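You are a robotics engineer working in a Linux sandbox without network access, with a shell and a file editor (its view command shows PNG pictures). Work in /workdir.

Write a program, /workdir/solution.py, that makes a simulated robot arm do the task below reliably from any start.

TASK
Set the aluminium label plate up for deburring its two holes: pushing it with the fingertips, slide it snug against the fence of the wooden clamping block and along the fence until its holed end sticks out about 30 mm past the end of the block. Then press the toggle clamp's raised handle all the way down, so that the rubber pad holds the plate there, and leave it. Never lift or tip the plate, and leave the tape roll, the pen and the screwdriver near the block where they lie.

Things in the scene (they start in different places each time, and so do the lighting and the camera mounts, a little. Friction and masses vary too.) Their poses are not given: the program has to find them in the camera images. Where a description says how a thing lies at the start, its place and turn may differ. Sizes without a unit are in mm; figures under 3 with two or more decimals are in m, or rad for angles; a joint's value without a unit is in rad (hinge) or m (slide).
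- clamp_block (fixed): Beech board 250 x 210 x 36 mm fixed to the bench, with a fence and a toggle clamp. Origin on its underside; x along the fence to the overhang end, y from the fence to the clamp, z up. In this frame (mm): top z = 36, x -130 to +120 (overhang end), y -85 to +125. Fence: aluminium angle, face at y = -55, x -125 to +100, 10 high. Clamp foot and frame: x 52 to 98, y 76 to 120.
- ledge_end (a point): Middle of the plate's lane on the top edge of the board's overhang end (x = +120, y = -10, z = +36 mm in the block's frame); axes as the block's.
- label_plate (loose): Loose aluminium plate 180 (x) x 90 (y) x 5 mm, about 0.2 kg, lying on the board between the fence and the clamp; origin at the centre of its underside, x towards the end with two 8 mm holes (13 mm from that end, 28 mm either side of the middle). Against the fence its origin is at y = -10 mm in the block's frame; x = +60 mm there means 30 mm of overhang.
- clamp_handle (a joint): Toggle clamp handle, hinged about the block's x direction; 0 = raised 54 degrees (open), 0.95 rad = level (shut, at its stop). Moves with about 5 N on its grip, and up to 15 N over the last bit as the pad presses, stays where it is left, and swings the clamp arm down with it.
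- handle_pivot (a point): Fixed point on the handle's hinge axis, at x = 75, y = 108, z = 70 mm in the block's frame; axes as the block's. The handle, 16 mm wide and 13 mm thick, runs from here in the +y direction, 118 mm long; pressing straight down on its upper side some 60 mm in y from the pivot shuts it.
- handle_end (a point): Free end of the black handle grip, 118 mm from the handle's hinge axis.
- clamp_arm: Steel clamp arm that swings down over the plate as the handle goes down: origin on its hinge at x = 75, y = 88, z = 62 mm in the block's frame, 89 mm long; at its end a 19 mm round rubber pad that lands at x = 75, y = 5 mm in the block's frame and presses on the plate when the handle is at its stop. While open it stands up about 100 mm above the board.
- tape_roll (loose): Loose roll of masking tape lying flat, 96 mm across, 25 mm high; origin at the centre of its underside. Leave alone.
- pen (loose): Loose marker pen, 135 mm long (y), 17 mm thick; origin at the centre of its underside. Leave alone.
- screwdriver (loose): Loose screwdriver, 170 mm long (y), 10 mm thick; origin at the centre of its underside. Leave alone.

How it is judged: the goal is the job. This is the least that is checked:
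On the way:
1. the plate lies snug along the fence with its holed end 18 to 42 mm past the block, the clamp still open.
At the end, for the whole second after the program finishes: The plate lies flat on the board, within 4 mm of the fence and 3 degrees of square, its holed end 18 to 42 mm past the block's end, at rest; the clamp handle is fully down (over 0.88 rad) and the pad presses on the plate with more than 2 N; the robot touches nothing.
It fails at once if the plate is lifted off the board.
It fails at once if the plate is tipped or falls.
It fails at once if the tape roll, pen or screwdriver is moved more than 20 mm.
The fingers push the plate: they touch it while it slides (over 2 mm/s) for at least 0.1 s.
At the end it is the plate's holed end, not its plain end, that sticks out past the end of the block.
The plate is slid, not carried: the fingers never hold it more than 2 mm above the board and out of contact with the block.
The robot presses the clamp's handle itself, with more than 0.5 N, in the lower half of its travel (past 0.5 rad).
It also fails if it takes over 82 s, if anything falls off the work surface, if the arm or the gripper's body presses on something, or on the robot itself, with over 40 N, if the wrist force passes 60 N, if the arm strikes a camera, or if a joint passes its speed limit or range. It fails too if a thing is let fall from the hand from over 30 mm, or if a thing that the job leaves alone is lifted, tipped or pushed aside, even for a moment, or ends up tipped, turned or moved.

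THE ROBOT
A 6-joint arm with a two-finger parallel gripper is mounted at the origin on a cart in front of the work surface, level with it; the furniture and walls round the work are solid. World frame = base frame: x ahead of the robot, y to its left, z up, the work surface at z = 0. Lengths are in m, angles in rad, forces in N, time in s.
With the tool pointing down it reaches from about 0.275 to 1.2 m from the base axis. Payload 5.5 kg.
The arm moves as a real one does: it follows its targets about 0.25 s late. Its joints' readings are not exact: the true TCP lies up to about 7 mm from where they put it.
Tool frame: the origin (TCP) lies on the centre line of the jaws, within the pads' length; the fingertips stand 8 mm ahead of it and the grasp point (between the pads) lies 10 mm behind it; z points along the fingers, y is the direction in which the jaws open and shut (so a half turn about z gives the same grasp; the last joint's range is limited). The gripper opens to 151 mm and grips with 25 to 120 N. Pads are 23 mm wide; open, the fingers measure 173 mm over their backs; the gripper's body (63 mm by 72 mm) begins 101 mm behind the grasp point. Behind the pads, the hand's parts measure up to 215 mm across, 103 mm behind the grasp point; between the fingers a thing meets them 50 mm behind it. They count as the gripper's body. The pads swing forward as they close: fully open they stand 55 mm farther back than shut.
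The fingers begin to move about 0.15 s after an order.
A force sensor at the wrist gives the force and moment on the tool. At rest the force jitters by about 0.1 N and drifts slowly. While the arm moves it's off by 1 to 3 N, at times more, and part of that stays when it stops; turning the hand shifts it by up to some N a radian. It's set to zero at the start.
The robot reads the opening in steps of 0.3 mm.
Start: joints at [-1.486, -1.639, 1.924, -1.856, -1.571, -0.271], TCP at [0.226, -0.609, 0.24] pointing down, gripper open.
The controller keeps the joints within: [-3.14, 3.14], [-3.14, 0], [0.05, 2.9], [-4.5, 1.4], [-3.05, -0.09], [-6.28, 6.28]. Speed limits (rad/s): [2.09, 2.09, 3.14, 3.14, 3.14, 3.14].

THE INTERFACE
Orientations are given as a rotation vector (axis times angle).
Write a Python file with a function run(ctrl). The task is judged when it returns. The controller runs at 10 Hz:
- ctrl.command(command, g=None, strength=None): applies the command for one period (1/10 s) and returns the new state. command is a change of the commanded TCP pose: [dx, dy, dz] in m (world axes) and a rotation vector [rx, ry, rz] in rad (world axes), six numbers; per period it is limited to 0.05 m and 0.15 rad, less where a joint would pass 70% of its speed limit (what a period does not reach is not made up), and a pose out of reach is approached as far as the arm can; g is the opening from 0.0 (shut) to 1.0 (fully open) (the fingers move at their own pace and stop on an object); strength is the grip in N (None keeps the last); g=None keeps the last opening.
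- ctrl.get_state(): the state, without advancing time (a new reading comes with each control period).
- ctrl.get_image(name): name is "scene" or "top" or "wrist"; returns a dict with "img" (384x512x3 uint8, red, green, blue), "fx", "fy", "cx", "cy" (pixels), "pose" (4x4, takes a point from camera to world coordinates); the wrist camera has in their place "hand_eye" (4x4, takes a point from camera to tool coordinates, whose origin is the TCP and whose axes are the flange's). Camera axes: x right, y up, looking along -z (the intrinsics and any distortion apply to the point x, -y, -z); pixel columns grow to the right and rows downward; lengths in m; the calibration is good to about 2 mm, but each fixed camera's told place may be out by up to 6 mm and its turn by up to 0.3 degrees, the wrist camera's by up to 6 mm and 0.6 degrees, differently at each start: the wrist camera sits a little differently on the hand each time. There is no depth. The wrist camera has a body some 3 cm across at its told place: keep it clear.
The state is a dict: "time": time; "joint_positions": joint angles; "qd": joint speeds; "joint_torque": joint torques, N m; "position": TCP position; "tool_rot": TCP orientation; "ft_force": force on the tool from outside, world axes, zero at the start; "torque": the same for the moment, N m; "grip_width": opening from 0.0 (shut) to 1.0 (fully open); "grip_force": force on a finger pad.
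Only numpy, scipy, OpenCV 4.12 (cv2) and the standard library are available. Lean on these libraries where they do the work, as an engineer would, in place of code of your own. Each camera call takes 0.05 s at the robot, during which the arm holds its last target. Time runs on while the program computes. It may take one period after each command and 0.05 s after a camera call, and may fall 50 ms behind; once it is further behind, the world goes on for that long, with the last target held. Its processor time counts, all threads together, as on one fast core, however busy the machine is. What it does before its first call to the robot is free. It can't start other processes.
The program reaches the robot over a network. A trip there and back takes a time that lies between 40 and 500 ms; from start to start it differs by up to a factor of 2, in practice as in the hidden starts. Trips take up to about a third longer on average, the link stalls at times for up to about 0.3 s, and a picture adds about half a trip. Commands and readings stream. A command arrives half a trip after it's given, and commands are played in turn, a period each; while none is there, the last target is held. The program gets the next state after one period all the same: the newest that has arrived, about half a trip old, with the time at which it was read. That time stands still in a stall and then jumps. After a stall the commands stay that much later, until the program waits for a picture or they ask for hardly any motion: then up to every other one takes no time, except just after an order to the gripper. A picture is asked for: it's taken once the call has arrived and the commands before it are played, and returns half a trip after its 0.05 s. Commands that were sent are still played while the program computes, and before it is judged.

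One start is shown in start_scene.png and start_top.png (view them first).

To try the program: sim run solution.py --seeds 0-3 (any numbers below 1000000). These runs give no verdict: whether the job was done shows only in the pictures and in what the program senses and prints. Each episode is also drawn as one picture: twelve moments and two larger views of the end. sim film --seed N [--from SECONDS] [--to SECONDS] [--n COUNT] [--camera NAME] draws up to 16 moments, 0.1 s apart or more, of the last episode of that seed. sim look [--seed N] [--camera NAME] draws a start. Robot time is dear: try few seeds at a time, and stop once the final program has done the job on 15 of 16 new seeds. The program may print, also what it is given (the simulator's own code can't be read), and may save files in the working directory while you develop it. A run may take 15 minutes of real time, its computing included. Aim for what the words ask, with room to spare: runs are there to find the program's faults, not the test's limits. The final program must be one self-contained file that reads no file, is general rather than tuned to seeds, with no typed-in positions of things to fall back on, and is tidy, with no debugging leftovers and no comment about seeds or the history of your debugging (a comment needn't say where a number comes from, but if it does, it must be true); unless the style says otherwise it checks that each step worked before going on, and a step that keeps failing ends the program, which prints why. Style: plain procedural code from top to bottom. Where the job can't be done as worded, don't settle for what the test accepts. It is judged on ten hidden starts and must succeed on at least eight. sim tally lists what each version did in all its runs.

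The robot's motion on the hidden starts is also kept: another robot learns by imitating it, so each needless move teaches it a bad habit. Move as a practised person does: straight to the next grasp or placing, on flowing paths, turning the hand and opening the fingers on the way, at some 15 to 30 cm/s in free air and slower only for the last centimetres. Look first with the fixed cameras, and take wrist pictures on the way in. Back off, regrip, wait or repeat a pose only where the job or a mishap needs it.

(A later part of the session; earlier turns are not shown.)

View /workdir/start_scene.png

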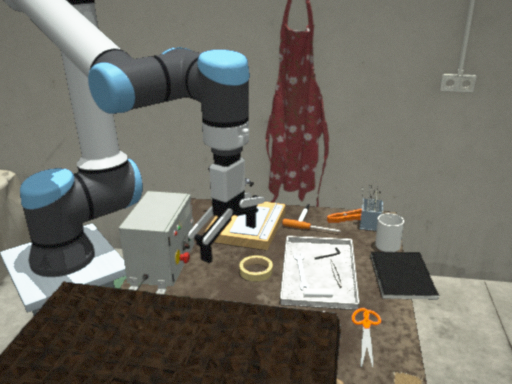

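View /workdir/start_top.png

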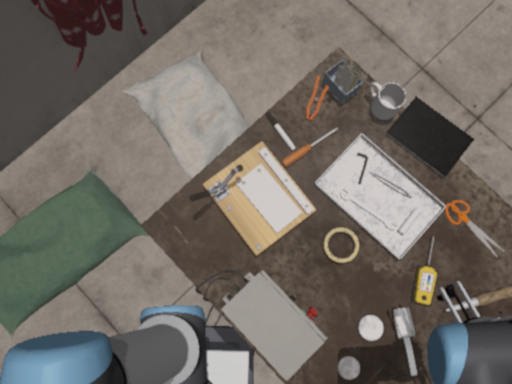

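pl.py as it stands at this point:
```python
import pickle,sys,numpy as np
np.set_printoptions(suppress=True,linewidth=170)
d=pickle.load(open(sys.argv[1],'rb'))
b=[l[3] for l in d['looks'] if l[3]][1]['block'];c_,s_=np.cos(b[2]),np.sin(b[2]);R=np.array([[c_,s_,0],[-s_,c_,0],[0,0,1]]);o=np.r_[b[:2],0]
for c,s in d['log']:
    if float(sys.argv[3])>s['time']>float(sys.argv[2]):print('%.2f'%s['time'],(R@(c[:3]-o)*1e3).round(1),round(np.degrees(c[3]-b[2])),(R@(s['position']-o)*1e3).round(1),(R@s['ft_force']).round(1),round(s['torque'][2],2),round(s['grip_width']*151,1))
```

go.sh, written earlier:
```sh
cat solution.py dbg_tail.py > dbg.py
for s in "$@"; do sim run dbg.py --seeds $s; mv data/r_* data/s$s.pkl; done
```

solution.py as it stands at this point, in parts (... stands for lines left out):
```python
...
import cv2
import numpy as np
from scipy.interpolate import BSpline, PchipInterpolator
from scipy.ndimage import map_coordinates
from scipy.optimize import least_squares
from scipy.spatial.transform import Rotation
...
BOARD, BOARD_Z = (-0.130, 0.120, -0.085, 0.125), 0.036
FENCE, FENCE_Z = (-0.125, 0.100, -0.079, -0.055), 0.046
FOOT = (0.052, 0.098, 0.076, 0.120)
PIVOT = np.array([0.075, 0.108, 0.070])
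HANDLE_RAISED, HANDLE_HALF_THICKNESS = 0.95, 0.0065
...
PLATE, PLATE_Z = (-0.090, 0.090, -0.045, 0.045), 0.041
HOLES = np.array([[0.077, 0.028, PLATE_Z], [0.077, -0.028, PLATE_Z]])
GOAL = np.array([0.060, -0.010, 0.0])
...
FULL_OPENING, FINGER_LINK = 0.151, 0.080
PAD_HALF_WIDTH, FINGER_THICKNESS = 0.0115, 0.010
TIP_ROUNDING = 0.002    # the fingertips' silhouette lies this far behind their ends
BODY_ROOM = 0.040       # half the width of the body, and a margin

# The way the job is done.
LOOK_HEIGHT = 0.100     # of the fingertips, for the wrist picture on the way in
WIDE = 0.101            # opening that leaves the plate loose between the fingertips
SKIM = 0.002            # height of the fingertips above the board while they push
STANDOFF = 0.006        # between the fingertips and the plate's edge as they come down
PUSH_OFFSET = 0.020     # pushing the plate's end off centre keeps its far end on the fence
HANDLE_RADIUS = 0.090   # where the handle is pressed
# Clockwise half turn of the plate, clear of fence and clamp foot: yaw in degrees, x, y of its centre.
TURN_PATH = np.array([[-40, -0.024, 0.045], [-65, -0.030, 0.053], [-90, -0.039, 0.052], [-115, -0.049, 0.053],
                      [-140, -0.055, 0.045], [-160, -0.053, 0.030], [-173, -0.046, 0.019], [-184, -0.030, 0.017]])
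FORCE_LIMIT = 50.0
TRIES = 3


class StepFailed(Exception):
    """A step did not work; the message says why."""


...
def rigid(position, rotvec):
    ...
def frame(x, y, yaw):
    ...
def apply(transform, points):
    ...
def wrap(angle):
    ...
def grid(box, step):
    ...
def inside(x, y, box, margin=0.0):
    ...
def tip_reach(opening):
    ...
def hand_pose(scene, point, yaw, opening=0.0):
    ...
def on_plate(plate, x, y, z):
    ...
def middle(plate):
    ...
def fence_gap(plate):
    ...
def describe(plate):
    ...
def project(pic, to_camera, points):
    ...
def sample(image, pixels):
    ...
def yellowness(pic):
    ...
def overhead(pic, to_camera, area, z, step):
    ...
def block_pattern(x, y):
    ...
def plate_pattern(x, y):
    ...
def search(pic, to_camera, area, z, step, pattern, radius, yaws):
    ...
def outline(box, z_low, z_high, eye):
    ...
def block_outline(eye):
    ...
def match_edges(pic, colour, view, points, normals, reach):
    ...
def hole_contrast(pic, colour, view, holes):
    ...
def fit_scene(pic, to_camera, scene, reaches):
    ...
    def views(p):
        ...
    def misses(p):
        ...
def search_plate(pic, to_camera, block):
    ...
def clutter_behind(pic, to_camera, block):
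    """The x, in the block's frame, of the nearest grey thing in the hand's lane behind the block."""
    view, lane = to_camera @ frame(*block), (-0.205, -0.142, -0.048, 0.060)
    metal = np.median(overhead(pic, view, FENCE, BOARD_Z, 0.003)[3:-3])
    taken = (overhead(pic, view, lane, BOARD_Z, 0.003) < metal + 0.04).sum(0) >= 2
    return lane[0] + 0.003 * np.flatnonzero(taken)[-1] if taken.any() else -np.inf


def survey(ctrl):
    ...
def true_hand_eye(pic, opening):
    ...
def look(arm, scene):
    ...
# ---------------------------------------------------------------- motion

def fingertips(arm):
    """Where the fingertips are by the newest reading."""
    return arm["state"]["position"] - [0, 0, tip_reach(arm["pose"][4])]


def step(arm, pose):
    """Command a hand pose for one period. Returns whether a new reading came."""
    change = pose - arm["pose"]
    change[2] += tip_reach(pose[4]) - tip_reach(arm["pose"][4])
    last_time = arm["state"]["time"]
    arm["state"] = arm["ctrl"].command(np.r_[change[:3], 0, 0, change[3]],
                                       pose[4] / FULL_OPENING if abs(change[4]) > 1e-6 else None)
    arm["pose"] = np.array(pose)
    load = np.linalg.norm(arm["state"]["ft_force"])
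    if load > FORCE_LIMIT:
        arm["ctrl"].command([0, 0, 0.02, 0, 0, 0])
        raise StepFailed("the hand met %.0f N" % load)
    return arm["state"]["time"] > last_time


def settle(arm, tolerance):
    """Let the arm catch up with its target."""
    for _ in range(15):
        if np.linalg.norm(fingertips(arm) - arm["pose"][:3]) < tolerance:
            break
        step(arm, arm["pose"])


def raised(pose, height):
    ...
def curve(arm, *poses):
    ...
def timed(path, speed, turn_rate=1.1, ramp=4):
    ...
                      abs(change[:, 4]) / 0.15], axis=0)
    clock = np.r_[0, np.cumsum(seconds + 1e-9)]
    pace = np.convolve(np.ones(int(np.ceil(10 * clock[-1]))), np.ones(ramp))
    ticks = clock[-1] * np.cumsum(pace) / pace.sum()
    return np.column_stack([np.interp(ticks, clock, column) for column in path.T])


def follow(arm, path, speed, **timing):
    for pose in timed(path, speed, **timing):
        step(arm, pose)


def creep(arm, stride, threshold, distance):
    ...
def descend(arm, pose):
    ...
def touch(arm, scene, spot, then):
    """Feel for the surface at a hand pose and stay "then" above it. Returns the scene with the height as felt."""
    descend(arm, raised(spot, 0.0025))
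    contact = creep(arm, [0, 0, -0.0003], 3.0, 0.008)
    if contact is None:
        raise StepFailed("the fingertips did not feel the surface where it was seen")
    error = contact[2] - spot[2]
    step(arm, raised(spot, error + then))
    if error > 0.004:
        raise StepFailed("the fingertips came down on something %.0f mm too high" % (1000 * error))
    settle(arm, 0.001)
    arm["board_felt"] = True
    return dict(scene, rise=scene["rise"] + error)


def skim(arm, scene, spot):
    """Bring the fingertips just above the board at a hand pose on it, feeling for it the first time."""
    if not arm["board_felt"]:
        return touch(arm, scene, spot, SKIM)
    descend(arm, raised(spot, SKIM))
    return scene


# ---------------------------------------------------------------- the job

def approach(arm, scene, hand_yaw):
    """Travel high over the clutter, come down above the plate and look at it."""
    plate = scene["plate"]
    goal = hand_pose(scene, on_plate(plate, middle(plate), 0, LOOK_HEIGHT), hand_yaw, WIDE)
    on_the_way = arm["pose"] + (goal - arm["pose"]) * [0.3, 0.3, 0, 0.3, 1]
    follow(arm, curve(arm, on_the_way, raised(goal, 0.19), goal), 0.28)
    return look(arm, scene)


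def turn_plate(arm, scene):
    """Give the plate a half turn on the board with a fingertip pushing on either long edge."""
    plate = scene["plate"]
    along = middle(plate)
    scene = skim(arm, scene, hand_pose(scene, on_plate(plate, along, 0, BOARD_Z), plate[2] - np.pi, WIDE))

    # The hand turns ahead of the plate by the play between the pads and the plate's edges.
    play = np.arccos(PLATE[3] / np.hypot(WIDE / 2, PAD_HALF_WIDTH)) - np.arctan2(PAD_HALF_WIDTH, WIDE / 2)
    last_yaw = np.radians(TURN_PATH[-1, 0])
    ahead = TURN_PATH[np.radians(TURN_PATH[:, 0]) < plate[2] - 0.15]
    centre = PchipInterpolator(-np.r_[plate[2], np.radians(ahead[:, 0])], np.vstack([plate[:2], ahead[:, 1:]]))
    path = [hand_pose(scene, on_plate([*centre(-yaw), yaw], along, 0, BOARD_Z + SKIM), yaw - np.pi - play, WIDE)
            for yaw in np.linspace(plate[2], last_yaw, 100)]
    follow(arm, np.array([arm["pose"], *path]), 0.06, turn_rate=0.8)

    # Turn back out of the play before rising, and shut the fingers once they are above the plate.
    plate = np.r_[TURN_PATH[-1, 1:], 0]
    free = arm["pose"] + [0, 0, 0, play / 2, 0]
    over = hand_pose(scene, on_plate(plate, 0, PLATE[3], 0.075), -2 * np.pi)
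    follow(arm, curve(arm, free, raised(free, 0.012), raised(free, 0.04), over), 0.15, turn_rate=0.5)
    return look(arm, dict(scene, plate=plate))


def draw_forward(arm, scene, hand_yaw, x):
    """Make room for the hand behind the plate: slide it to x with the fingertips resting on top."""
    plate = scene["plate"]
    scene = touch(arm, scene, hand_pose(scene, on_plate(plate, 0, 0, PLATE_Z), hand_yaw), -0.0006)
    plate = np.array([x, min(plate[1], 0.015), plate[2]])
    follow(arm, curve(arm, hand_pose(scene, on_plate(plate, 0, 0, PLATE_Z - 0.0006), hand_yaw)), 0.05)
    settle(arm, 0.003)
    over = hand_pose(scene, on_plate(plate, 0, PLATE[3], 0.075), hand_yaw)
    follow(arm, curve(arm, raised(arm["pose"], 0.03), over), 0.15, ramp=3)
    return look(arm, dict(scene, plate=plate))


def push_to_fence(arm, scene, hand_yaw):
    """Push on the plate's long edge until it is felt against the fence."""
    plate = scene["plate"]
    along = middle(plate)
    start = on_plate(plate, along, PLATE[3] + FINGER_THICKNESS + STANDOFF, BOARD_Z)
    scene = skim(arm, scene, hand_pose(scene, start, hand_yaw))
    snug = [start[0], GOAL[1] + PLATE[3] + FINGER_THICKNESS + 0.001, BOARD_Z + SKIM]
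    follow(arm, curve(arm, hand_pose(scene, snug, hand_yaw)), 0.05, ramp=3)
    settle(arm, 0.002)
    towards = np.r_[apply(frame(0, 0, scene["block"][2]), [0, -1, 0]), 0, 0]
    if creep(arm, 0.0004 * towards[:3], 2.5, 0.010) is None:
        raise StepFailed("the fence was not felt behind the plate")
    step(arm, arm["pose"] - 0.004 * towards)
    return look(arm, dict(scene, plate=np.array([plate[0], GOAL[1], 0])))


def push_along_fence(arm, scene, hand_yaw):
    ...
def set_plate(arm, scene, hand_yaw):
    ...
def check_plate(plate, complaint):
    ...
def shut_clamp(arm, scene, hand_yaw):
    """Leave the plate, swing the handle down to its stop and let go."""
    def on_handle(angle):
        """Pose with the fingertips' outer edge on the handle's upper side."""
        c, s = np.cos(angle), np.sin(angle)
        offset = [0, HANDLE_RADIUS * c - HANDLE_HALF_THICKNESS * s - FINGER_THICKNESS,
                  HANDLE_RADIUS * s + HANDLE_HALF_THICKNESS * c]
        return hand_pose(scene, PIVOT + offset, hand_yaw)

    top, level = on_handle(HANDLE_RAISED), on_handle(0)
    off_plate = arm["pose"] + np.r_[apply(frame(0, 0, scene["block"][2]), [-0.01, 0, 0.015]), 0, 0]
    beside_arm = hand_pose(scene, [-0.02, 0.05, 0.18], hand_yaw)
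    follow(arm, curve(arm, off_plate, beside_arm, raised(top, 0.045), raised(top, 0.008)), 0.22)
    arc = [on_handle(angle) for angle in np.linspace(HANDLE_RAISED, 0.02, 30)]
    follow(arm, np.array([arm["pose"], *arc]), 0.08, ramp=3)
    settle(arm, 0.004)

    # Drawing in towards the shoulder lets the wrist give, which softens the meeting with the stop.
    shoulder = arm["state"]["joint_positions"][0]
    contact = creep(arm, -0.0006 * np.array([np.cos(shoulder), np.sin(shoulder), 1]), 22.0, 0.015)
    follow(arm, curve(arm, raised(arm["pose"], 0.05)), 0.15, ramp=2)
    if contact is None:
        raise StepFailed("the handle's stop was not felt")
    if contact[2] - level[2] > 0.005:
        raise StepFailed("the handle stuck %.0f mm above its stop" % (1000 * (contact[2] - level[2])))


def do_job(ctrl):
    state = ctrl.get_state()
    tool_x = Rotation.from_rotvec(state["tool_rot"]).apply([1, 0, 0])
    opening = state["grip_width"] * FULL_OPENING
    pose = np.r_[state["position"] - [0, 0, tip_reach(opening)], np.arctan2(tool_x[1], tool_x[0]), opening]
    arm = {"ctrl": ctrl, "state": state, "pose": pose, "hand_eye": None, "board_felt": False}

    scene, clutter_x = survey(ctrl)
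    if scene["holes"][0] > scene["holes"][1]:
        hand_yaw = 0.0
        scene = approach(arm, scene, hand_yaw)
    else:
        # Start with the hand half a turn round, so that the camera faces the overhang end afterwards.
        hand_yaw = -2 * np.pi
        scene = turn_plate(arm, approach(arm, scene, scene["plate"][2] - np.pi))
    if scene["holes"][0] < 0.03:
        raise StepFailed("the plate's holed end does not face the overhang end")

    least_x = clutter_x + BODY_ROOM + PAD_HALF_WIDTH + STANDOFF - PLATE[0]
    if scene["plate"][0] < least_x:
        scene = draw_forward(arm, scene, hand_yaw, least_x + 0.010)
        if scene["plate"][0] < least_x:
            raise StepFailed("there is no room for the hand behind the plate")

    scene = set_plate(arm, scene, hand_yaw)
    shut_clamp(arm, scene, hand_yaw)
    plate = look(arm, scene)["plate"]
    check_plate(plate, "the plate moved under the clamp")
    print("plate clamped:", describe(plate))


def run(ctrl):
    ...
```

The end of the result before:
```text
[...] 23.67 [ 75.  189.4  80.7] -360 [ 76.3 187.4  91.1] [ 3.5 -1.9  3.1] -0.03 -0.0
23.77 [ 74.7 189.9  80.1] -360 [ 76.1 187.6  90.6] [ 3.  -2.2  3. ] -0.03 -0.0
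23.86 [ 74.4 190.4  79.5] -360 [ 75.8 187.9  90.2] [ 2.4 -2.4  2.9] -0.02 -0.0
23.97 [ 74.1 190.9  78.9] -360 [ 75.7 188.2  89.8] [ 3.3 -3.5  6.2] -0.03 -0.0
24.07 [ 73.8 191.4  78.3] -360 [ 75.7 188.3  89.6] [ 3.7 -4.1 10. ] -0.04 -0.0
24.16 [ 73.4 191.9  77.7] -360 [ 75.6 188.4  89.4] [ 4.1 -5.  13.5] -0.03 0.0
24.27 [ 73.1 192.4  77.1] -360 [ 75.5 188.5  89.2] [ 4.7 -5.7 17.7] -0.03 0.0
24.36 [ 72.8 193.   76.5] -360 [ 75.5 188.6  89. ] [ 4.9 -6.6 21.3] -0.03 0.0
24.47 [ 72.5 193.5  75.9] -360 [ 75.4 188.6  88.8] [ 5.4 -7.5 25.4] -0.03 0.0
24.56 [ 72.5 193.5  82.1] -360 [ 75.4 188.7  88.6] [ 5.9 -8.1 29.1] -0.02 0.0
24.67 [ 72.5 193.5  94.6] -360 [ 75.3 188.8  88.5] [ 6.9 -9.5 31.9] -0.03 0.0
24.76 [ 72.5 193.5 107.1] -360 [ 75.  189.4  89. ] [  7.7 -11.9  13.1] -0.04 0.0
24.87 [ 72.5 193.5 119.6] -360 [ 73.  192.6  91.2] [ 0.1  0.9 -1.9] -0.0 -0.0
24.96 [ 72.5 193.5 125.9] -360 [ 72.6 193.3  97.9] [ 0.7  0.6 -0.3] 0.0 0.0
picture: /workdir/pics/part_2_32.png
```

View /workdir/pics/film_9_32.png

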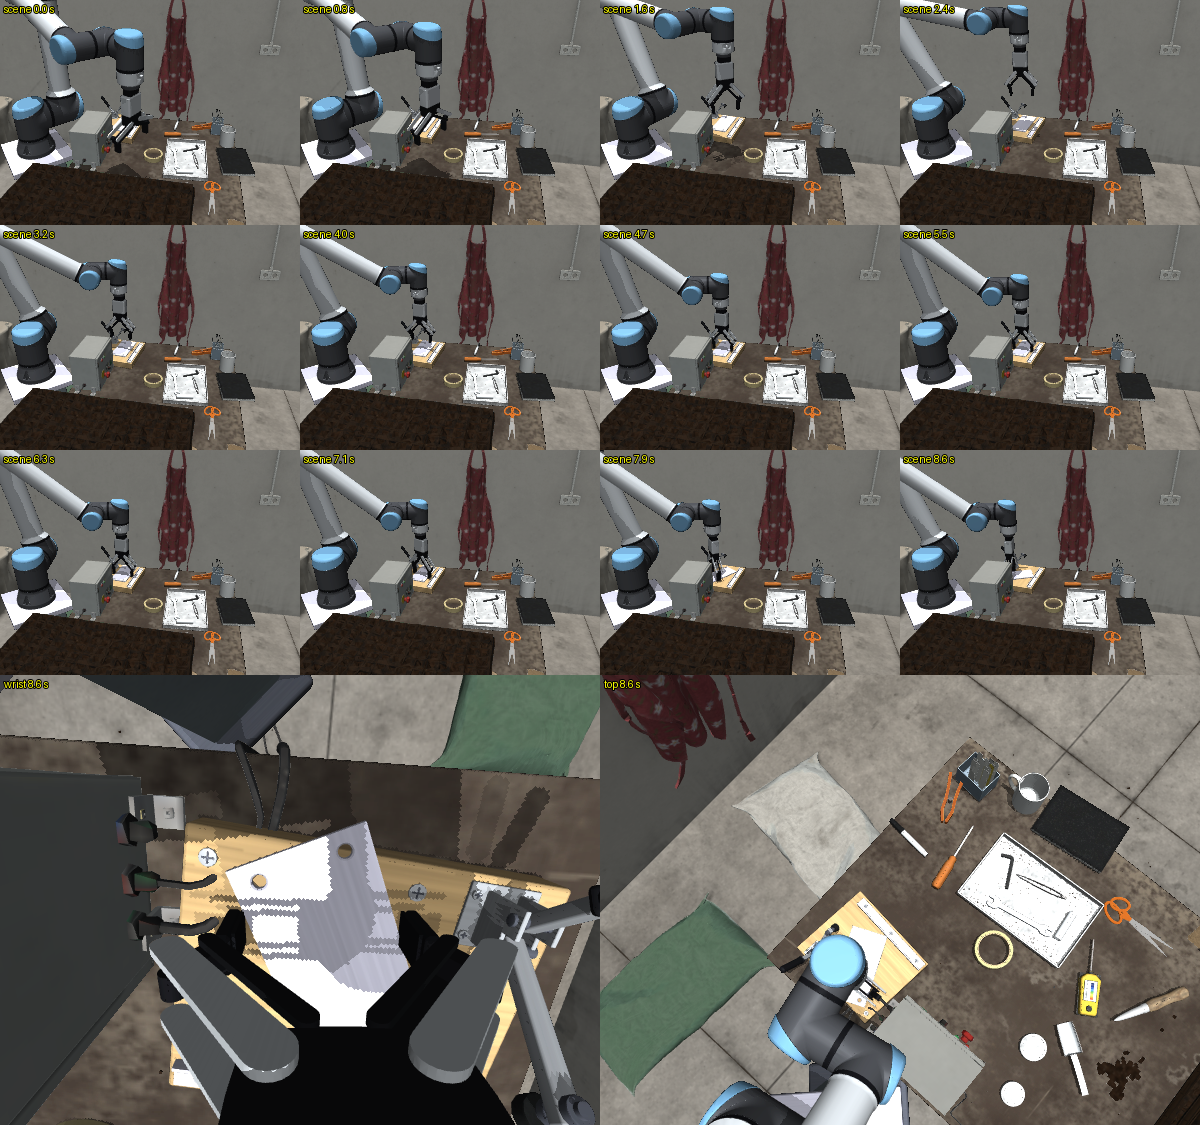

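```bash
cd /workdir; python3 - <<'E'
s=open('solution.py').read()
def sub(a,b,new):
    global s
    i=s.index(a);j=s.index(b,i);s=s[:i]+new+s[j:]
def rep(a,b):
    global s
    assert s.count(a)==1,a; s=s.replace(a,b)
rep('WIDE = 0.101            # opening that leaves the plate loose between the fingertips\n','''WIDE = 0.101            # opening for coming down astride the plate
CLOSE = 0.0915          # opening that guides the plate without gripping it
''')
rep('[[-40, -0.024, 0.045], [-65, -0.030, 0.053], [-90, -0.039, 0.052], [-115, -0.049, 0.053],','[[-40, -0.024, 0.047], [-65, -0.030, 0.056], [-90, -0.039, 0.056], [-115, -0.049, 0.055],')
rep('-0.205, -0.142,','-0.205, -0.145,')
rep('raised(spot, 0.0025)','raised(spot, 0.002)')
rep('-0.0006 * np.array([np.cos(shoulder), np.sin(shoulder), 1]), 22.0','-0.0005 * np.array([np.cos(shoulder), np.sin(shoulder), 1]), 21.0')
sub('def turn_plate','def draw_forward','''def turn_plate(arm, scene):
    """Give the plate a half turn on the board with a fingertip pushing on either long edge."""
    plate = scene["plate"]
    along = middle(plate)
    swing = np.array([0, 0, tip_reach(WIDE) - tip_reach(CLOSE), 0, CLOSE - WIDE])   # of the fingers alone
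    astride = hand_pose(scene, on_plate(plate, along, 0, BOARD_Z), plate[2] - np.pi, WIDE)
    scene = touch(arm, scene, astride, SKIM - swing[2])
    step(arm, arm["pose"] + swing)

    # The hand turns ahead of the plate by the play between the pads and the plate's edges.
    play = np.arccos(PLATE[3] / np.hypot(CLOSE / 2, PAD_HALF_WIDTH)) - np.arctan2(PAD_HALF_WIDTH, CLOSE / 2)
    ahead = TURN_PATH[np.radians(TURN_PATH[:, 0]) < plate[2] - 0.15]
    yaws = np.r_[plate[2], np.radians(ahead[:, 0])]
    centre = PchipInterpolator(-yaws, np.vstack([plate[:2], ahead[:, 1:]]))
    path = [hand_pose(scene, on_plate([*centre(-yaw), yaw], along, 0, BOARD_Z + SKIM), yaw - np.pi - play, CLOSE)
            for yaw in np.linspace(yaws[0], yaws[-1], 100)]
    follow(arm, np.array([arm["pose"], *path]), 0.05, turn_rate=0.75, limit=PUSH_LIMIT)
    settle(arm, 0.004)

    # Open before rising, and shut the fingers once they are above the plate.
    step(arm, arm["pose"] - swing)
    plate = np.r_[ahead[-1, 1:], yaws[-1] + np.pi]
    over = hand_pose(scene, on_plate(plate, 0, PLATE[3], 0.075), -2 * np.pi)
    follow(arm, curve(arm, raised(arm["pose"], 0.012), raised(arm["pose"], 0.035), over), 0.15)
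    return look(arm, dict(scene, plate=plate))


''')
rep('FORCE_LIMIT = 50.0\n','FORCE_LIMIT, PUSH_LIMIT = 50.0, 12.0\n')
sub('def step','def settle','''def step(arm, pose):
    """Command a hand pose for one period. Returns whether a new reading came."""
    change = pose - arm["pose"]
    change[2] += tip_reach(pose[4]) - tip_reach(arm["pose"][4])
    last_time = arm["state"]["time"]
    arm["state"] = arm["ctrl"].command(np.r_[change[:3], 0, 0, change[3]],
                                       pose[4] / FULL_OPENING if abs(change[4]) > 1e-6 else None)
    arm["pose"] = np.array(pose)
    return arm["state"]["time"] > last_time


''')
sub('def follow','def creep','''def follow(arm, path, speed, limit=FREE_LIMIT, **timing):
    """Move along a path; if the force passes limit, back away along it and give up."""
    poses = timed(path, speed, **timing)
    for index, pose in enumerate(poses):
        step(arm, pose)
        load = np.linalg.norm(arm["state"]["ft_force"])
        if load > limit:
            for earlier in poses[max(0, index - 8):index][::-2]:
                step(arm, earlier)
            raise StepFailed("the hand ran into something (%.0f N)" % load)


''')
rep('FORCE_LIMIT, PUSH_LIMIT = 50.0, 12.0\n','FREE_LIMIT, PRESS_LIMIT = 15.0, 45.0   # forces at which a move is given up\n')
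rep(', limit=PUSH_LIMIT)',')')
rep('hand_yaw)), 0.05)\n    settle(arm, 0.003)','hand_yaw)), 0.05, PRESS_LIMIT)\n    settle(arm, 0.003)')
rep('over), 0.15, ramp=3)','over), 0.15, PRESS_LIMIT, ramp=3)')
rep('*arc]), 0.08, ramp=3)','*arc]), 0.08, PRESS_LIMIT, ramp=3)')
rep('0.05)), 0.15, ramp=2)','0.05)), 0.15, np.inf, ramp=2)')
open('solution.py','w').write(s)
E
bash go.sh 32 29 46;  for s in 32 29 46; do python3 pl.py data/s$s.pkl 5.5 12 | awk 'NR%3==0'; done
```

```text
seed 32: ran (12.07 s, 0.17 s of it while the program computed)
  peaks (forces smoothed over 0.04 s; joint_speed as a share of its limit): {'wrist_N': 23.77, 'joint_speed': 0.37}
  printed:
    t 0 (array([ 0.4812, -0.0896,  0.6771]), array([ 0.014 ,  0.0126, -0.0239]), np.float64(0.0085), array([0.0034, 0.0663], dtype=float32))
    he [-0.3733  1.1802  1.6659]
    t 3.4 (array([ 0.4846, -0.1028,  0.6664]), array([ 0.0143,  0.0134, -0.0225]), np.float64(0.0033), array([0.    , 0.1616], dtype=float32))
    creep 4.8 5.6 contact-start [ 0.1 -0.1 -1.3] [-6.4  3.3 12.2]
    stopped: the hand ran into something (18 N)
seed 32 drawn, picture: /workdir/pics/film_11_32.png
1 run
seed 29: ran (26.93 s, 0.3 s of it while the program computed)
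  peaks (forces smoothed over 0.04 s; joint_speed as a share of its limit): {'wrist_N': 30.37, 'joint_speed': 0.44}
  printed:
    t 0 (array([ 0.5457, -0.2265,  0.6608]), array([-0.0171,  0.0309, -0.3038]), np.float64(0.0074), array([0.0001, 0.0642], dtype=float32))
    he [ 3.1361 -0.2381  2.1324]
    t 3.1 (array([ 0.5531, -0.232 ,  0.6606]), array([-0.0171,  0.032 , -0.3045]), np.float64(0.0049), array([0.   , 0.182], dtype=float32))
    creep 4.5 5.7 contact-start [ 0.  -0.1 -2.6] [-3.   2.3  7. ]
    t 12.8 (array([ 0.5526, -0.2308,  0.6629]), array([-0.03  ,  0.0162, -0.0503]), np.float64(0.0056), array([0.2039, 0.0021], dtype=float32))
    creep 15.2 15.8 contact-start [ 0.5 -0.7 -0.1] [-4.   2.8  3.7]
    t 15.9 (array([ 0.5527, -0.2315,  0.6613]), array([-0.0274, -0.0098, -0.    ]), np.float64(0.005), array([0.2008, 0.    ], dtype=float32))
    t 19.7 (array([ 0.5532, -0.2314,  0.6621]), array([ 0.059 , -0.0095, -0.0021]), np.float64(0.0044), array([0.    , 0.0009], dtype=float32))
    creep 23.3 24.5 contact-start [-0.9  0.4 -1.6] [ 7.5 -3.4 24.9]
    t 25.4 (array([ 0.5542, -0.2308,  0.662 ]), array([ 0.0615, -0.0099, -0.0007]), np.float64(0.0059), array([0.0562, 0.0003], dtype=float32))
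    plate clamped: overhang 31.5 mm, gap to the fence 0.1 mm, -0.0 degrees off square
seed 29 drawn, picture: /workdir/pics/film_12_29.png
1 run
seed 46: ran (26.97 s, 0.28 s of it while the program computed)
  peaks (forces smoothed over 0.04 s; joint_speed as a share of its limit): {'wrist_N': 28.87, 'joint_speed': 0.37}
  printed:
    t 0 (array([ 0.4937, -0.2943,  0.8015]), array([-0.0194,  0.0208,  0.0439]), np.float64(0.0056), array([-0.0001,  0.0722], dtype=float32))
    he [-4.0762  0.8788 -1.1995]
    t 2.8 (array([ 0.4944, -0.2944,  0.8004]), array([-0.0192,  0.0217,  0.0451]), np.float64(0.0042), array([0.0002, 0.1563], dtype=float32))
    creep 4.2 5.2 contact-start [ 0.1 -0.1 -1.9] [-3.3  3.5  9.8]
    t 12.7 (array([ 0.4941, -0.2927,  0.8015]), array([-0.0304,  0.0161, -0.0517]), np.float64(0.0056), array([0.1814, 0.0001], dtype=float32))
    creep 15.1 15.7 contact-start [ 0.7 -0.6 -0.1] [-2.9  1.8  3. ]
    t 15.8 (array([ 0.4944, -0.2934,  0.7997]), array([-0.0279, -0.0098,  0.0005]), np.float64(0.005), array([0.1813, 0.0111], dtype=float32))
    t 19.7 (array([ 0.4948, -0.2933,  0.8005]), array([ 0.0598, -0.0094, -0.0004]), np.float64(0.0047), array([0.    , 0.0005], dtype=float32))
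    creep 23.3 24.5 contact-start [-0.9  0.7 -1.8] [ 7.7 -6.2 23.5]
    t 25.4 (array([ 0.4954, -0.2924,  0.8019]), array([ 0.0613, -0.0102, -0.0014]), np.float64(0.0053), array([0.0529, 0.0002], dtype=float32))
    plate clamped: overhang 31.3 mm, gap to the fence -0.1 mm, -0.1 degrees off square
seed 46 drawn, picture: /workdir/pics/film_13_46.png
1 run
5.73 [-5.  13.9 45.5] -181 [-5.  13.6 29.9] [-5.  11.7 21. ] -0.27 101.1
6.03 [-5.  13.9 45.5] -181 [-5.  13.8 33.6] [ 0.1  0.9 -0.3] -0.01 101.1
6.33 [-5.  13.9 42. ] -182 [-5.  13.9 35.4] [-0.   0.2 -0.1] -0.01 101.1
6.63 [-10.8  20.   42. ] -189 [-5.2 14.1 35.6] [ 0.1 -0.4  0.5] 0.02 91.6
6.93 [-20.7  31.1  42. ] -197 [-10.9  20.1  35.6] [-0.6 -0.4  0.2] 0.02 91.6
7.23 [-29.9  42.7  42. ] -206 [-16.2  26.   35.7] [ 0.7 -0.9 -0.2] 0.02 91.6
7.53 [-37.3  55.   42. ] -218 [-24.8  36.2  35.7] [-0.4 -0.3 -0.4] 0.02 91.6
7.83 [-39.2  64.9  42. ] -231 [-33.2  48.   35.7] [ 0.5 -0.   0.6] 0.02 91.6
8.13 [-38.4  72.2  42. ] -244 [-38.   59.2  35.6] [ 0.1  1.3 -0.4] 0.03 91.6
8.31 [-38.2  74.4  42. ] -256 [-38.8  64.7  35.6] [0.1 0.6 0.7] 0.1 91.6
8.73 [-38.8  75.2  42. ] -269 [-38.1  73.5  35.4] [1.2 6.  4.5] 0.29 91.6
9.03 [-39.7  75.   42. ] -282 [-38.5  74.7  35.6] [0.1 0.5 0.5] 0.04 91.6
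9.33 [-40.8  73.3  42. ] -295 [-39.1  75.1  35.6] [-0.1  0.5  0.9] 0.06 91.6
9.63 [-41.1  68.9  42. ] -307 [-40.1  74.2  35.6] [0.2 1.5 0.8] 0.06 91.6
9.93 [-40.8  60.   42. ] -320 [-40.7  72.5  35.1] [ 2.6 11.8  4.9] 0.26 91.6
10.10 [-40.   56.6  42. ] -324 [-40.8  69.7  35. ] [ 4.2 15.4  8.9] 0.13 91.6
10.53 [-40.8  72.4  42. ] -299 [-39.1  58.1  35.2] [15.4  9.6  0.9] 1.57 91.6
5.74 [-17.1  32.   45.9] -197 [-17.2  31.8  30.3] [-2.   7.1 13.1] -0.21 101.1
6.06 [-17.1  32.   45.9] -197 [-17.1  31.9  33.8] [0.1 0.2 0.4] 0.01 101.1
6.36 [-17.1  32.   42.3] -197 [-17.1  31.9  35.7] [-0.1 -0.6  0.2] 0.01 101.1
6.66 [-18.1  34.3  42.3] -204 [-17.2  31.9  35.9] [-0.2 -0.4 -0.3] 0.01 91.6
6.96 [-22.1  43.3  42.3] -216 [-18.4  34.9  36. ] [ 0.4 -0.6  0.6] 0.03 91.6
7.25 [-25.4  49.8  42.3] -229 [-21.7  42.3  36. ] [-0.6  0.4 -0.2] 0.03 91.6
7.57 [-28.3  55.   42.3] -242 [-25.2  49.4  36. ] [ 0.7 -0.7 -0.3] 0.03 91.6
7.87 [-31.9  56.   42.3] -254 [-28.2  54.3  36. ] [-0.2 -0.1  0. ] 0.04 91.6
8.17 [-36.6  56.   42.3] -267 [-31.9  55.8  36. ] [-0.4 -0.7 -0.1] 0.04 91.6
8.47 [-41.6  55.9  42.3] -280 [-36.4  56.   36. ] [-0.2 -0.5 -0.2] 0.04 91.6
8.77 [-47.   55.4  42.3] -292 [-41.4  55.9  36. ] [-0.6 -0.9  0.3] 0.04 91.6
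8.88 [-51.2  53.6  42.3] -305 [-43.3  55.7  36. ] [-0.7 -0.6  0.5] 0.03 91.6
9.37 [-54.5  48.   42.3] -318 [-49.1  54.8  36. ] [ 0.1  0.5 -0.2] 0.05 91.6
9.67 [-54.7  40.4  42.3] -330 [-52.5  51.4  36. ] [-1.  -0.7  0.4] 0.04 91.6
9.96 [-53.   30.2  42.3] -343 [-54.5  45.5  35.9] [-0.2  1.3 -0.1] 0.04 91.6
10.27 [-46.4  19.2  42.3] -356 [-54.   36.5  35.9] [ 0.3  0.3 -0.1] 0.04 91.6
10.56 [-33.7  17.1  42.3] -365 [-50.9  26.   36. ] [-1.9  1.1 -0.1] 0.04 91.6
10.85 [-30.   17.   42.3] -367 [-41.8  19.   36. ] [-0.6  0.  -0.7] 0.03 91.6
11.17 [-30.   17.   42.3] -367 [-32.3  17.2  36. ] [-0.6  0.4  1.1] 0.03 91.6
11.47 [-30.   17.   56.4] -367 [-30.3  17.   36. ] [-0.7 -0.2  0.6] 0.02 91.6
11.76 [-29.2  27.7  77.5] -366 [-30.1  17.1  42.8] [-0.2  0.8 -0.5] 0.01 101.1
5.77 [-19.2  21.7  45.9] -177 [-19.2  21.6  35.5] [ 0.1 -0.4  0.4] -0.0 101.1
6.07 [-19.2  21.7  42.3] -181 [-19.2  21.6  35.9] [ 0.3 -0.1 -0.2] 0.0 92.5
6.37 [-19.9  29.9  42.3] -192 [-19.3  22.7  35.9] [-0.7 -0.7 -0.4] 0.02 91.6
6.67 [-21.3  37.9  42.3] -205 [-20.   29.4  36. ] [ 0.3 -0.6 -0.9] 0.02 91.6
6.96 [-23.2  44.6  42.3] -218 [-21.   36.1  35.9] [ 0.5 -0.1 -0.7] 0.01 91.6
7.27 [-25.5  50.7  42.3] -231 [-21.9  39.9  36. ] [-0.6 -0.7  0.4] 0.03 91.6
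7.57 [-28.7  55.5  42.3] -244 [-23.7  45.9  35.9] [ 0.2 -0.8 -1.2] 0.03 91.6
7.87 [-32.7  56.   42.3] -257 [-26.2  51.7  36. ] [ 0.5 -0.5  1.7] 0.02 91.6
8.17 [-37.6  56.   42.3] -270 [-29.6  55.3  35.9] [-0.3  0.1  0.1] 0.02 91.6
8.47 [-42.8  55.8  42.3] -283 [-33.8  55.9  36. ] [ 1.  -0.2  1.3] 0.01 91.6
8.77 [-48.1  55.2  42.3] -295 [-38.6  55.9  36. ] [-0.5  0.3  0.3] 0.02 91.6
9.07 [-52.2  52.5  42.3] -308 [-43.9  55.7  36. ] [ 0.7 -0.4  0.2] 0.02 91.6
9.37 [-54.9  46.2  42.3] -321 [-48.8  54.7  35.9] [-0.1 -0.3 -0.8] 0.02 91.6
9.66 [-54.4  37.6  42.3] -334 [-52.6  51.1  35.9] [ 0.7 -0.9 -0.5] 0.02 91.6
9.97 [-51.9  26.7  42.3] -347 [-54.5  44.4  35.9] [ 0.9  0.6 -0.7] 0.02 91.6
10.27 [-42.4  18.1  42.3] -360 [-53.8  35.3  35.9] [ 0.2  0.3 -0.7] 0.01 91.6
10.57 [-31.2  17.   42.3] -367 [-49.8  24.3  36. ] [-1.9  0.9 -1.2] 0.02 91.6
10.87 [-30.   17.   42.3] -367 [-39.4  18.3  36. ] [-1.9 -0.6  1. ] 0.01 91.6
11.16 [-30.   17.   45.9] -367 [-31.8  17.1  36. ] [-0.5 -0.5 -0.1] -0.01 91.6
11.47 [-30.   17.   66.8] -367 [-30.2  17.1  37.3] [-0.5  0.1  0. ] -0.0 100.9
11.77 [-28.8  33.9  78.6] -365 [-30.   18.6  55.4] [ 0.2 -1.5  0.6] -0.01 94.7
```

```bash
cd /workdir; sim film --seed 32 --from 6.3 --to 10.3 --n 12 --camera wrist
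```

View /workdir/pics/part_3_32.png

```text
picture: /workdir/pics/part_3_32.png
```

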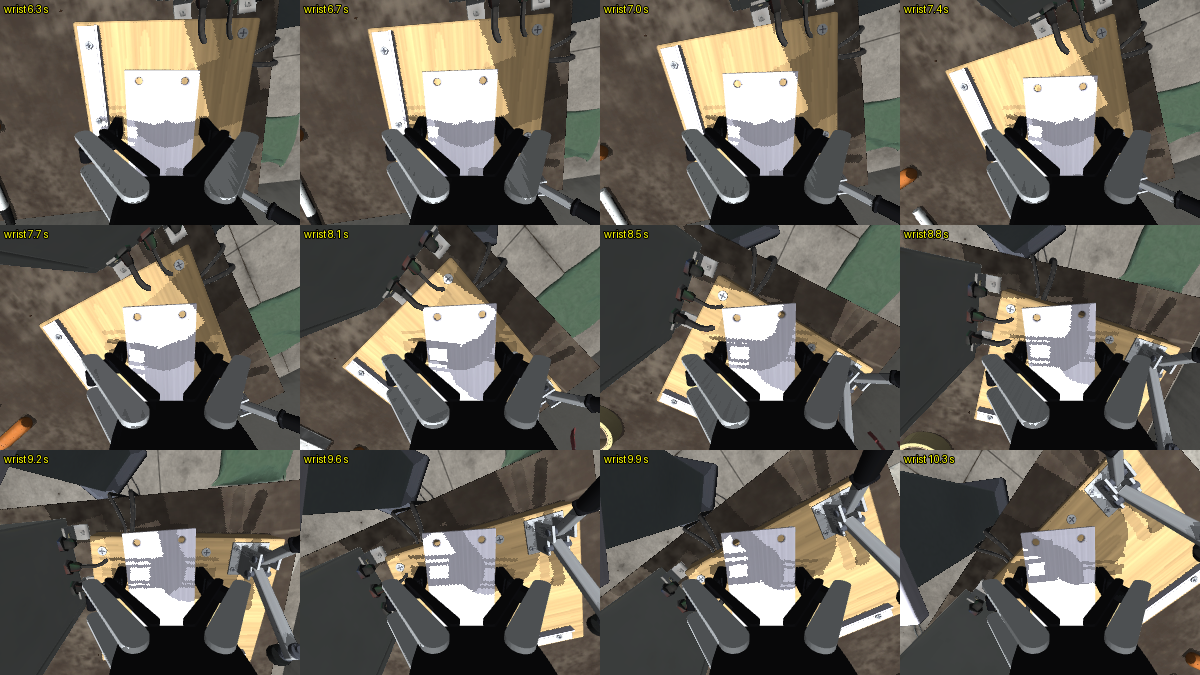

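```bash
cd /workdir; python3 - <<'E'
s=open('solution.py').read()
def sub(a,b,new):
    global s
    i=s.index(a);j=s.index(b,i);s=s[:i]+new+s[j:]
def rep(a,b):
    global s
    assert s.count(a)==1,a; s=s.replace(a,b)
sub('def skim','# ---------------------------------------------------------------- the job','''def skim(arm, scene, spot, height=SKIM):
    """Bring the fingertips just above the board at a hand pose on it, feeling for it the first time."""
    if not arm["board_felt"]:
        return touch(arm, scene, spot, height)
    descend(arm, raised(spot, height))
    return scene


''')
sub('def draw_forward','def push_to_fence','')
rep('def turn_plate','''def shift_plate(arm, scene, hand_yaw, place, next_across, next_opening):
    """Make room round the plate: slide it to a place (x, y) with the shut fingertips resting on top.

    The hand then rises towards its next spot, next_across from the plate's centre line, and looks.
    """
    plate = scene["plate"]
    scene = touch(arm, scene, hand_pose(scene, on_plate(plate, 0, 0, PLATE_Z), hand_yaw), -REST_DEPTH)
    plate = np.r_[place, plate[2]]
    follow(arm, curve(arm, hand_pose(scene, on_plate(plate, 0, 0, PLATE_Z - REST_DEPTH), hand_yaw)), 0.05, PRESS_LIMIT)
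    settle(arm, 0.003)
    over = hand_pose(scene, on_plate(plate, 0, next_across, HOVER_HEIGHT), hand_yaw, next_opening)
    follow(arm, curve(arm, raised(arm["pose"], 0.03), over), 0.15, PRESS_LIMIT, ramp=3)
    scene = look(arm, dict(scene, plate=plate))
    if np.linalg.norm(scene["plate"][:2] - place) > 0.010:
        raise StepFailed("the plate did not follow the fingertips")
    return scene


def turn_plate''')
rep('    along = middle(plate)\n    swing','    swing')
rep('on_plate(plate, along, 0, BOARD_Z), plate[2] - np.pi, WIDE)','[*plate[:2], BOARD_Z], plate[2] - np.pi, WIDE)')
rep('scene = touch(arm, scene, astride, SKIM - swing[2])','scene = skim(arm, scene, astride, SKIM - swing[2])')
rep('on_plate([*centre(-yaw), yaw], along, 0, BOARD_Z + SKIM)','[*centre(-yaw), BOARD_Z + SKIM]')
rep('PLATE[3], 0.075), -2','PLATE[3], HOVER_HEIGHT), -2')
rep('WIDE = 0.101 ','HOVER_HEIGHT = 0.075    # the same between steps\nWIDE = 0.101 ')
rep('STANDOFF = 0.006','REST_DEPTH = 0.0006     # aiming this far into the plate presses on it with some 9 N\nSTANDOFF = 0.006')
rep('FREE_LIMIT, PRESS','TURN_FROM_X = -0.010    # nearer the clamp than this, the plate has no room to turn\nFREE_LIMIT, PRESS')
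sub('        # Start with the hand half','    if scene["holes"][0] < 0.03','''        # Start with the hand half a turn round, so that the camera faces the overhang end afterwards.
        hand_yaw = scene["plate"][2] - np.pi
        scene = approach(arm, scene, hand_yaw)
        if scene["plate"][0] > TURN_FROM_X:
            scene = shift_plate(arm, scene, hand_yaw, [TURN_PATH[0, 1], scene["plate"][1]], 0, WIDE)
        scene = turn_plate(arm, scene)
        hand_yaw = -2 * np.pi
''')
sub('        scene = draw_forward','\n    scene = set_plate','''        scene = shift_plate(arm, scene, hand_yaw, [least_x + 0.010, min(scene["plate"][1], 0.015)], PLATE[3], 0)
''')
open('solution.py','w').write(s)
E
bash go.sh 32 10;  for s in 32; do python3 pl.py data/s$s.pkl 3 17 | awk 'NR%2==0'; done
```

```text
seed 32: ran (35.25 s, 0.12 s of it while the program computed)
  peaks (forces smoothed over 0.04 s; joint_speed as a share of its limit): {'wrist_N': 30.54, 'joint_speed': 0.37}
  printed:
    t 0 (array([ 0.4812, -0.0896,  0.6771]), array([ 0.014 ,  0.0126, -0.0239]), np.float64(0.0085), array([0.0034, 0.0663], dtype=float32))
    he [-0.3733  1.1802  1.6659]
    t 3.4 (array([ 0.4846, -0.1028,  0.6664]), array([ 0.0143,  0.0134, -0.0225]), np.float64(0.0033), array([0.    , 0.1616], dtype=float32))
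    creep 5.2 5.9 contact-start [ 0.1 -0.1 -1. ] [-2.6  0.7  7. ]
    t 8.6 (array([ 0.4846, -0.1033,  0.6663]), array([-0.0228,  0.0136, -0.0224]), np.float64(0.0037), array([0.    , 0.1451], dtype=float32))
    t 16.6 (array([ 0.4828, -0.1023,  0.6704]), array([-0.0297,  0.0163, -0.066 ]), np.float64(0.0051), array([0.2062, 0.0005], dtype=float32))
    creep 17.9 18.9 contact-start [ 0.  -0.  -2.1] [-0.4 -0.1  2.9]
    t 21.6 (array([ 0.483 , -0.1019,  0.6676]), array([ 0.0113,  0.0139, -0.0662]), np.float64(0.0053), array([0.2035, 0.0001], dtype=float32))
    creep 24.0 24.7 contact-start [ 0.9 -1.  -0.1] [-2.7  3.7  3.2]
    t 24.8 (array([ 0.4836, -0.1028,  0.6679]), array([ 0.0144, -0.0098, -0.0006]), np.float64(0.0044), array([0.1431, 0.    ], dtype=float32))
    t 27.9 (array([ 0.4846, -0.103 ,  0.6682]), array([ 0.0588, -0.0095, -0.0021]), np.float64(0.004), array([0.    , 0.0005], dtype=float32))
    creep 31.6 32.8 contact-start [-1.   0.2 -1.6] [ 9.1 -1.  24.5]
    t 33.7 (array([ 0.4816, -0.1027,  0.6683]), array([ 0.0611, -0.01  ,  0.0001]), np.float64(0.0053), array([ 0.0448, -0.0001], dtype=float32))
    plate clamped: overhang 31.1 mm, gap to the fence -0.0 mm, 0.0 degrees off square
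seed 32 drawn, picture: /workdir/pics/film_14_32.png
1 run
seed 10: ran (30.85 s, 0.33 s of it while the program computed)
  peaks (forces smoothed over 0.04 s; joint_speed as a share of its limit): {'wrist_N': 29.25, 'joint_speed': 0.39}
  printed:
    t 0 (array([ 0.5611, -0.165 ,  0.6072]), array([ 0.0044,  0.0253, -0.1775]), np.float64(0.0074), array([-0.0006,  0.0587], dtype=float32))
    he [ 3.7732  4.3143 -3.4355]
    t 3.5 (array([ 0.5658, -0.1705,  0.6083]), array([ 0.0049,  0.0264, -0.1755]), np.float64(0.0044), array([0.    , 0.1999], dtype=float32))
    creep 5.4 6.4 contact-start [ 0.1 -0.1 -1.8] [-2.1  1.3  6.5]
    t 8.9 (array([ 0.5657, -0.1708,  0.6087]), array([-0.0232,  0.0263, -0.1763]), np.float64(0.0045), array([0.    , 0.1994], dtype=float32))
    t 16.6 (array([ 0.5646, -0.1696,  0.6105]), array([-0.0293,  0.0158, -0.0539]), np.float64(0.0052), array([0.2012, 0.0013], dtype=float32))
    creep 19.0 19.6 contact-start [ 0.5 -0.8 -0.1] [-3.1  2.8  3.3]
    t 19.7 (array([ 0.5648, -0.1702,  0.6091]), array([-0.0268, -0.0098,  0.0002]), np.float64(0.0047), array([0.2001, 0.0012], dtype=float32))
    t 23.3 (array([ 0.5655, -0.1701,  0.6106]), array([ 0.0584, -0.0095, -0.0021]), np.float64(0.0042), array([ 0.    , -0.0001], dtype=float32))
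    creep 26.9 28.2 contact-start [-1.1  0.3 -1.8] [ 9.2 -1.7 24.8]
    t 29.3 (array([ 0.565 , -0.1694,  0.6099]), array([ 0.0611, -0.0101, -0.0011]), np.float64(0.0049), array([0.0634, 0.0001], dtype=float32))
    plate clamped: overhang 31.1 mm, gap to the fence 0.0 mm, -0.1 degrees off square
seed 10 drawn, picture: /workdir/pics/film_15_10.png
1 run
3.12 [  0.4  25.4 100. ] -181 [ -2.5  22.8 117.2] [-1.2  0.6 -1.2] 0.01 101.1
3.33 [  0.4  25.4 100. ] -181 [-0.3 24.9 97. ] [ 0.1  0.8 -0.4] -0.0 101.1
3.67 [ 0.9 25.  99.4] -181 [ 0.3 25.4 90.5] [-0.1  0.3  0.3] 0.01 101.1
3.87 [ 3.3 22.9 96.5] -181 [ 0.7 25.2 90.6] [-0.  -0.1  0.5] -0.0 97.5
4.08 [ 7.2 19.6 91. ] -181 [ 2.4 23.7 92.6] [-0.5  0.5 -0.1] -0.01 80.2
4.27 [11.1 16.2 83.9] -181 [ 5.4 21.1 94. ] [-0.9  0.2 -0.2] 0.0 54.2
4.47 [14.3 13.4 67.4] -181 [ 9.2 17.7 92.1] [-0.6 -0.   0.5] 0.0 24.9
4.67 [14.3 13.4 49.8] -181 [12.6 14.7 81.9] [0.1 0.4 0.5] -0.0 0.3
4.88 [14.3 13.4 46.3] -181 [13.9 13.7 66. ] [-0.3  0.1  0.2] 0.0 0.0
5.08 [14.3 13.4 46.3] -181 [14.2 13.5 57.3] [-0.6 -0.1  0.1] -0.0 0.0
5.28 [14.3 13.4 46. ] -181 [14.3 13.4 55. ] [-0.6 -0.2 -0.1] 0.01 -0.0
5.47 [14.3 13.4 45.4] -181 [14.3 13.4 54.2] [-0.4  0.2 -0.2] 0.01 0.0
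5.67 [14.3 13.4 44.8] -181 [14.3 13.4 53.7] [-0.4 -0.   0.2] -0.0 0.0
5.87 [14.3 13.4 44.2] -181 [14.3 13.3 53.2] [-1.6  2.1  7. ] 0.0 0.0
6.08 [13.1 13.4 44.6] -181 [14.5 12.9 53.2] [-2.1  3.7 13.6] 0.0 0.0
6.28 [ 7.1 13.4 44.6] -181 [13.9 12.8 53.2] [2.  0.3 6.7] -0.01 0.0
6.47 [-2.5 13.4 44.6] -181 [10.  12.8 53.2] [2.  0.6 6.3] -0.01 0.0
6.67 [-12.   13.4  44.6] -181 [ 2.3 12.8 53.1] [2.2 0.5 6.2] 0.01 0.0
6.72 [-20.4  13.4  44.6] -181 [ 0.1 12.8 53.2] [2.1 0.9 6.2] 0.0 0.0
7.07 [-24.   13.4  44.6] -181 [-13.8  12.8  53.1] [1.9 0.4 5.5] -0.01 0.0
7.27 [-24.   13.4  44.6] -181 [-18.9  12.9  53.1] [ 1.6 -0.3  5.5] 0.0 0.0
7.47 [-24.   13.4  49.1] -181 [-22.4  12.9  53.1] [1.3 0.6 5.9] -0.01 0.0
7.67 [-24.   13.4  66.2] -181 [-23.7  13.5  54.6] [-0.6 -0.4 -0.9] 0.01 0.6
7.88 [-24.   13.4  73.7] -181 [-23.9  13.4  64.8] [ 0.2 -0.1  0.2] -0.0 14.0
8.07 [-24.   13.4  77.4] -181 [-23.9  13.3  73.9] [-0.3  0.5  0.3] 0.0 41.1
8.28 [-24.   13.4  79. ] -181 [-23.9  13.3  76.3] [-0.2  0.2  0.4] 0.0 68.2
8.47 [-24.   13.4  79.2] -181 [-24.   13.4  73.6] [-0.2  1.1  0.5] 0.0 95.0
8.88 [-23.8  13.4  76.4] -181 [-24.   13.4  69.5] [-0.3 -0.2  0.1] 0.0 101.1
9.08 [-23.1  13.1  62.5] -181 [-23.8  13.3  67.4] [0.  0.4 1. ] -0.0 101.1
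9.28 [-23.1  13.1  48.6] -181 [-23.4  13.   58.6] [0.4 0.3 0.9] 0.0 101.1
9.48 [-23.1  13.1  45.8] -181 [-23.2  13.1  45.2] [-0.5 -0.3 -0.6] 0.01 101.1
9.68 [-23.1  13.1  45.8] -181 [-23.2  13.2  38.5] [-1.2  0.4 -0.1] 0.0 101.1
9.88 [-23.1  13.1  42.2] -181 [-23.1  13.2  36.4] [-0.2  0.5  0.2] 0.0 101.1
10.08 [-23.1  13.1  42.2] -184 [-23.2  13.2  35.9] [-0.1  0.5  0.5] 0.0 91.9
10.10 [-23.2  21.2  42.2] -192 [-23.2  13.1  35.9] [-0.2  0.5  0.4] -0.0 91.6
10.48 [-23.3  29.6  42.2] -200 [-23.1  13.4  35.9] [ 0.  -1.1  0.3] 0.02 91.6
10.68 [-23.6  37.   42.2] -209 [-23.2  17.9  35.9] [-0.1 -1.5 -0.7] 0.03 91.6
10.88 [-24.   43.   42.2] -217 [-23.3  25.5  35.9] [ 0.2 -1.9  0.6] 0.03 91.6
11.08 [-24.5  47.6  42.2] -225 [-23.5  33.   35.9] [ 1.3 -0.7 -0. ] 0.02 91.6
11.28 [-26.1  51.7  42.2] -234 [-23.8  39.6  35.9] [-0.8  0.4 -0.5] 0.02 91.6
11.48 [-28.5  54.7  42.2] -242 [-24.3  44.9  35.9] [ 0.1 -0.6  0. ] 0.02 91.6
11.68 [-31.   55.5  42.2] -251 [-25.4  49.4  35.9] [ 1.1 -0.8 -0.3] 0.02 91.6
11.88 [-33.9  55.5  42.2] -259 [-27.3  52.8  35.9] [-0.1 -0.1  0.4] 0.02 91.6
12.08 [-37.1  55.5  42.2] -268 [-29.7  54.8  35.9] [-0.4  0.4 -0. ] 0.03 91.6
12.28 [-40.4  55.5  42.2] -276 [-32.4  55.3  35.9] [-0.4 -0.2 -0.1] 0.04 91.6
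12.48 [-43.9  55.3  42.2] -284 [-35.5  55.5  35.9] [ 0.1 -0.2  0.7] 0.03 91.6
12.68 [-47.4  54.9  42.2] -293 [-38.5  55.5  35.9] [ 0.3  0.6 -0.3] 0.03 91.6
12.88 [-50.2  54.2  42.2] -301 [-41.9  55.4  35.9] [ 0.8  0.5 -0.2] 0.02 91.6
13.08 [-52.9  51.5  42.2] -310 [-45.5  55.   35.9] [0.5 0.5 0.5] 0.02 91.6
13.28 [-54.9  47.4  42.2] -318 [-48.7  54.4  35.9] [ 0.9 -0.1 -0.4] 0.04 91.6
13.48 [-55.3  42.8  42.2] -326 [-51.4  52.6  35.9] [ 0.8  0.5 -1.1] 0.03 91.6
13.68 [-54.6  36.6  42.2] -335 [-53.7  49.4  35.8] [ 0.2 -0.3  0.7] 0.03 91.6
13.88 [-53.4  29.7  42.2] -343 [-54.8  45.3  35.8] [-0.1  1.  -0.1] 0.02 91.6
14.08 [-49.8  21.6  42.2] -352 [-54.8  39.6  35.8] [0.6 0.2 0.2] 0.03 91.6
14.28 [-42.5  17.6  42.2] -360 [-53.9  33.1  35.9] [ 0.3  0.7 -0.1] 0.01 91.6
14.48 [-34.   16.6  42.2] -365 [-51.3  25.9  35.8] [-0.4  0.4 -0.1] 0.02 91.6
14.68 [-30.3  16.5  42.2] -367 [-46.2  20.3  35.9] [-0.5  0.1 -0.7] 0.01 91.6
14.88 [-30.3  16.5  42.2] -367 [-38.3  17.6  35.9] [-2.   0.5  0.2] 0.02 91.6
15.08 [-30.3  16.5  42.2] -367 [-33.   16.7  35.9] [-0.7 -0.2  0.6] 0.01 91.6
15.28 [-30.3  16.5  49.3] -367 [-31.   16.5  35.9] [-0.4  0.2  0.8] 0.02 91.6
15.48 [-30.3  16.5  66.8] -367 [-30.5  16.7  38. ] [-0.2 -0.3 -0.4] 0.01 101.1
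15.68 [-29.6  27.3  77.4] -366 [-30.4  17.   49.4] [ 0.6 -0.8 -1.6] -0.0 101.1
15.88 [-28.7  39.7  79.1] -364 [-29.8  22.7  66.5] [-0.6  0.3  1.7] -0.0 79.1
16.08 [-27.9  52.1  79.4] -362 [-29.   33.5  78.1] [-0.7 -0.5 -0.2] -0.01 51.1
16.28 [-27.3  59.9  79.3] -360 [-28.2  45.4  84.2] [-0.3 -0.8  0.5] 0.01 23.2
16.48 [-27.2  61.4  79.2] -360 [-27.6  55.1  86.5] [0.4 0.2 1.3] 0.0 3.6
16.82 [-27.5  58.3  78.5] -360 [-27.2  60.8  87.2] [ 0.  -0.3  0.2] -0.0 0.0
```

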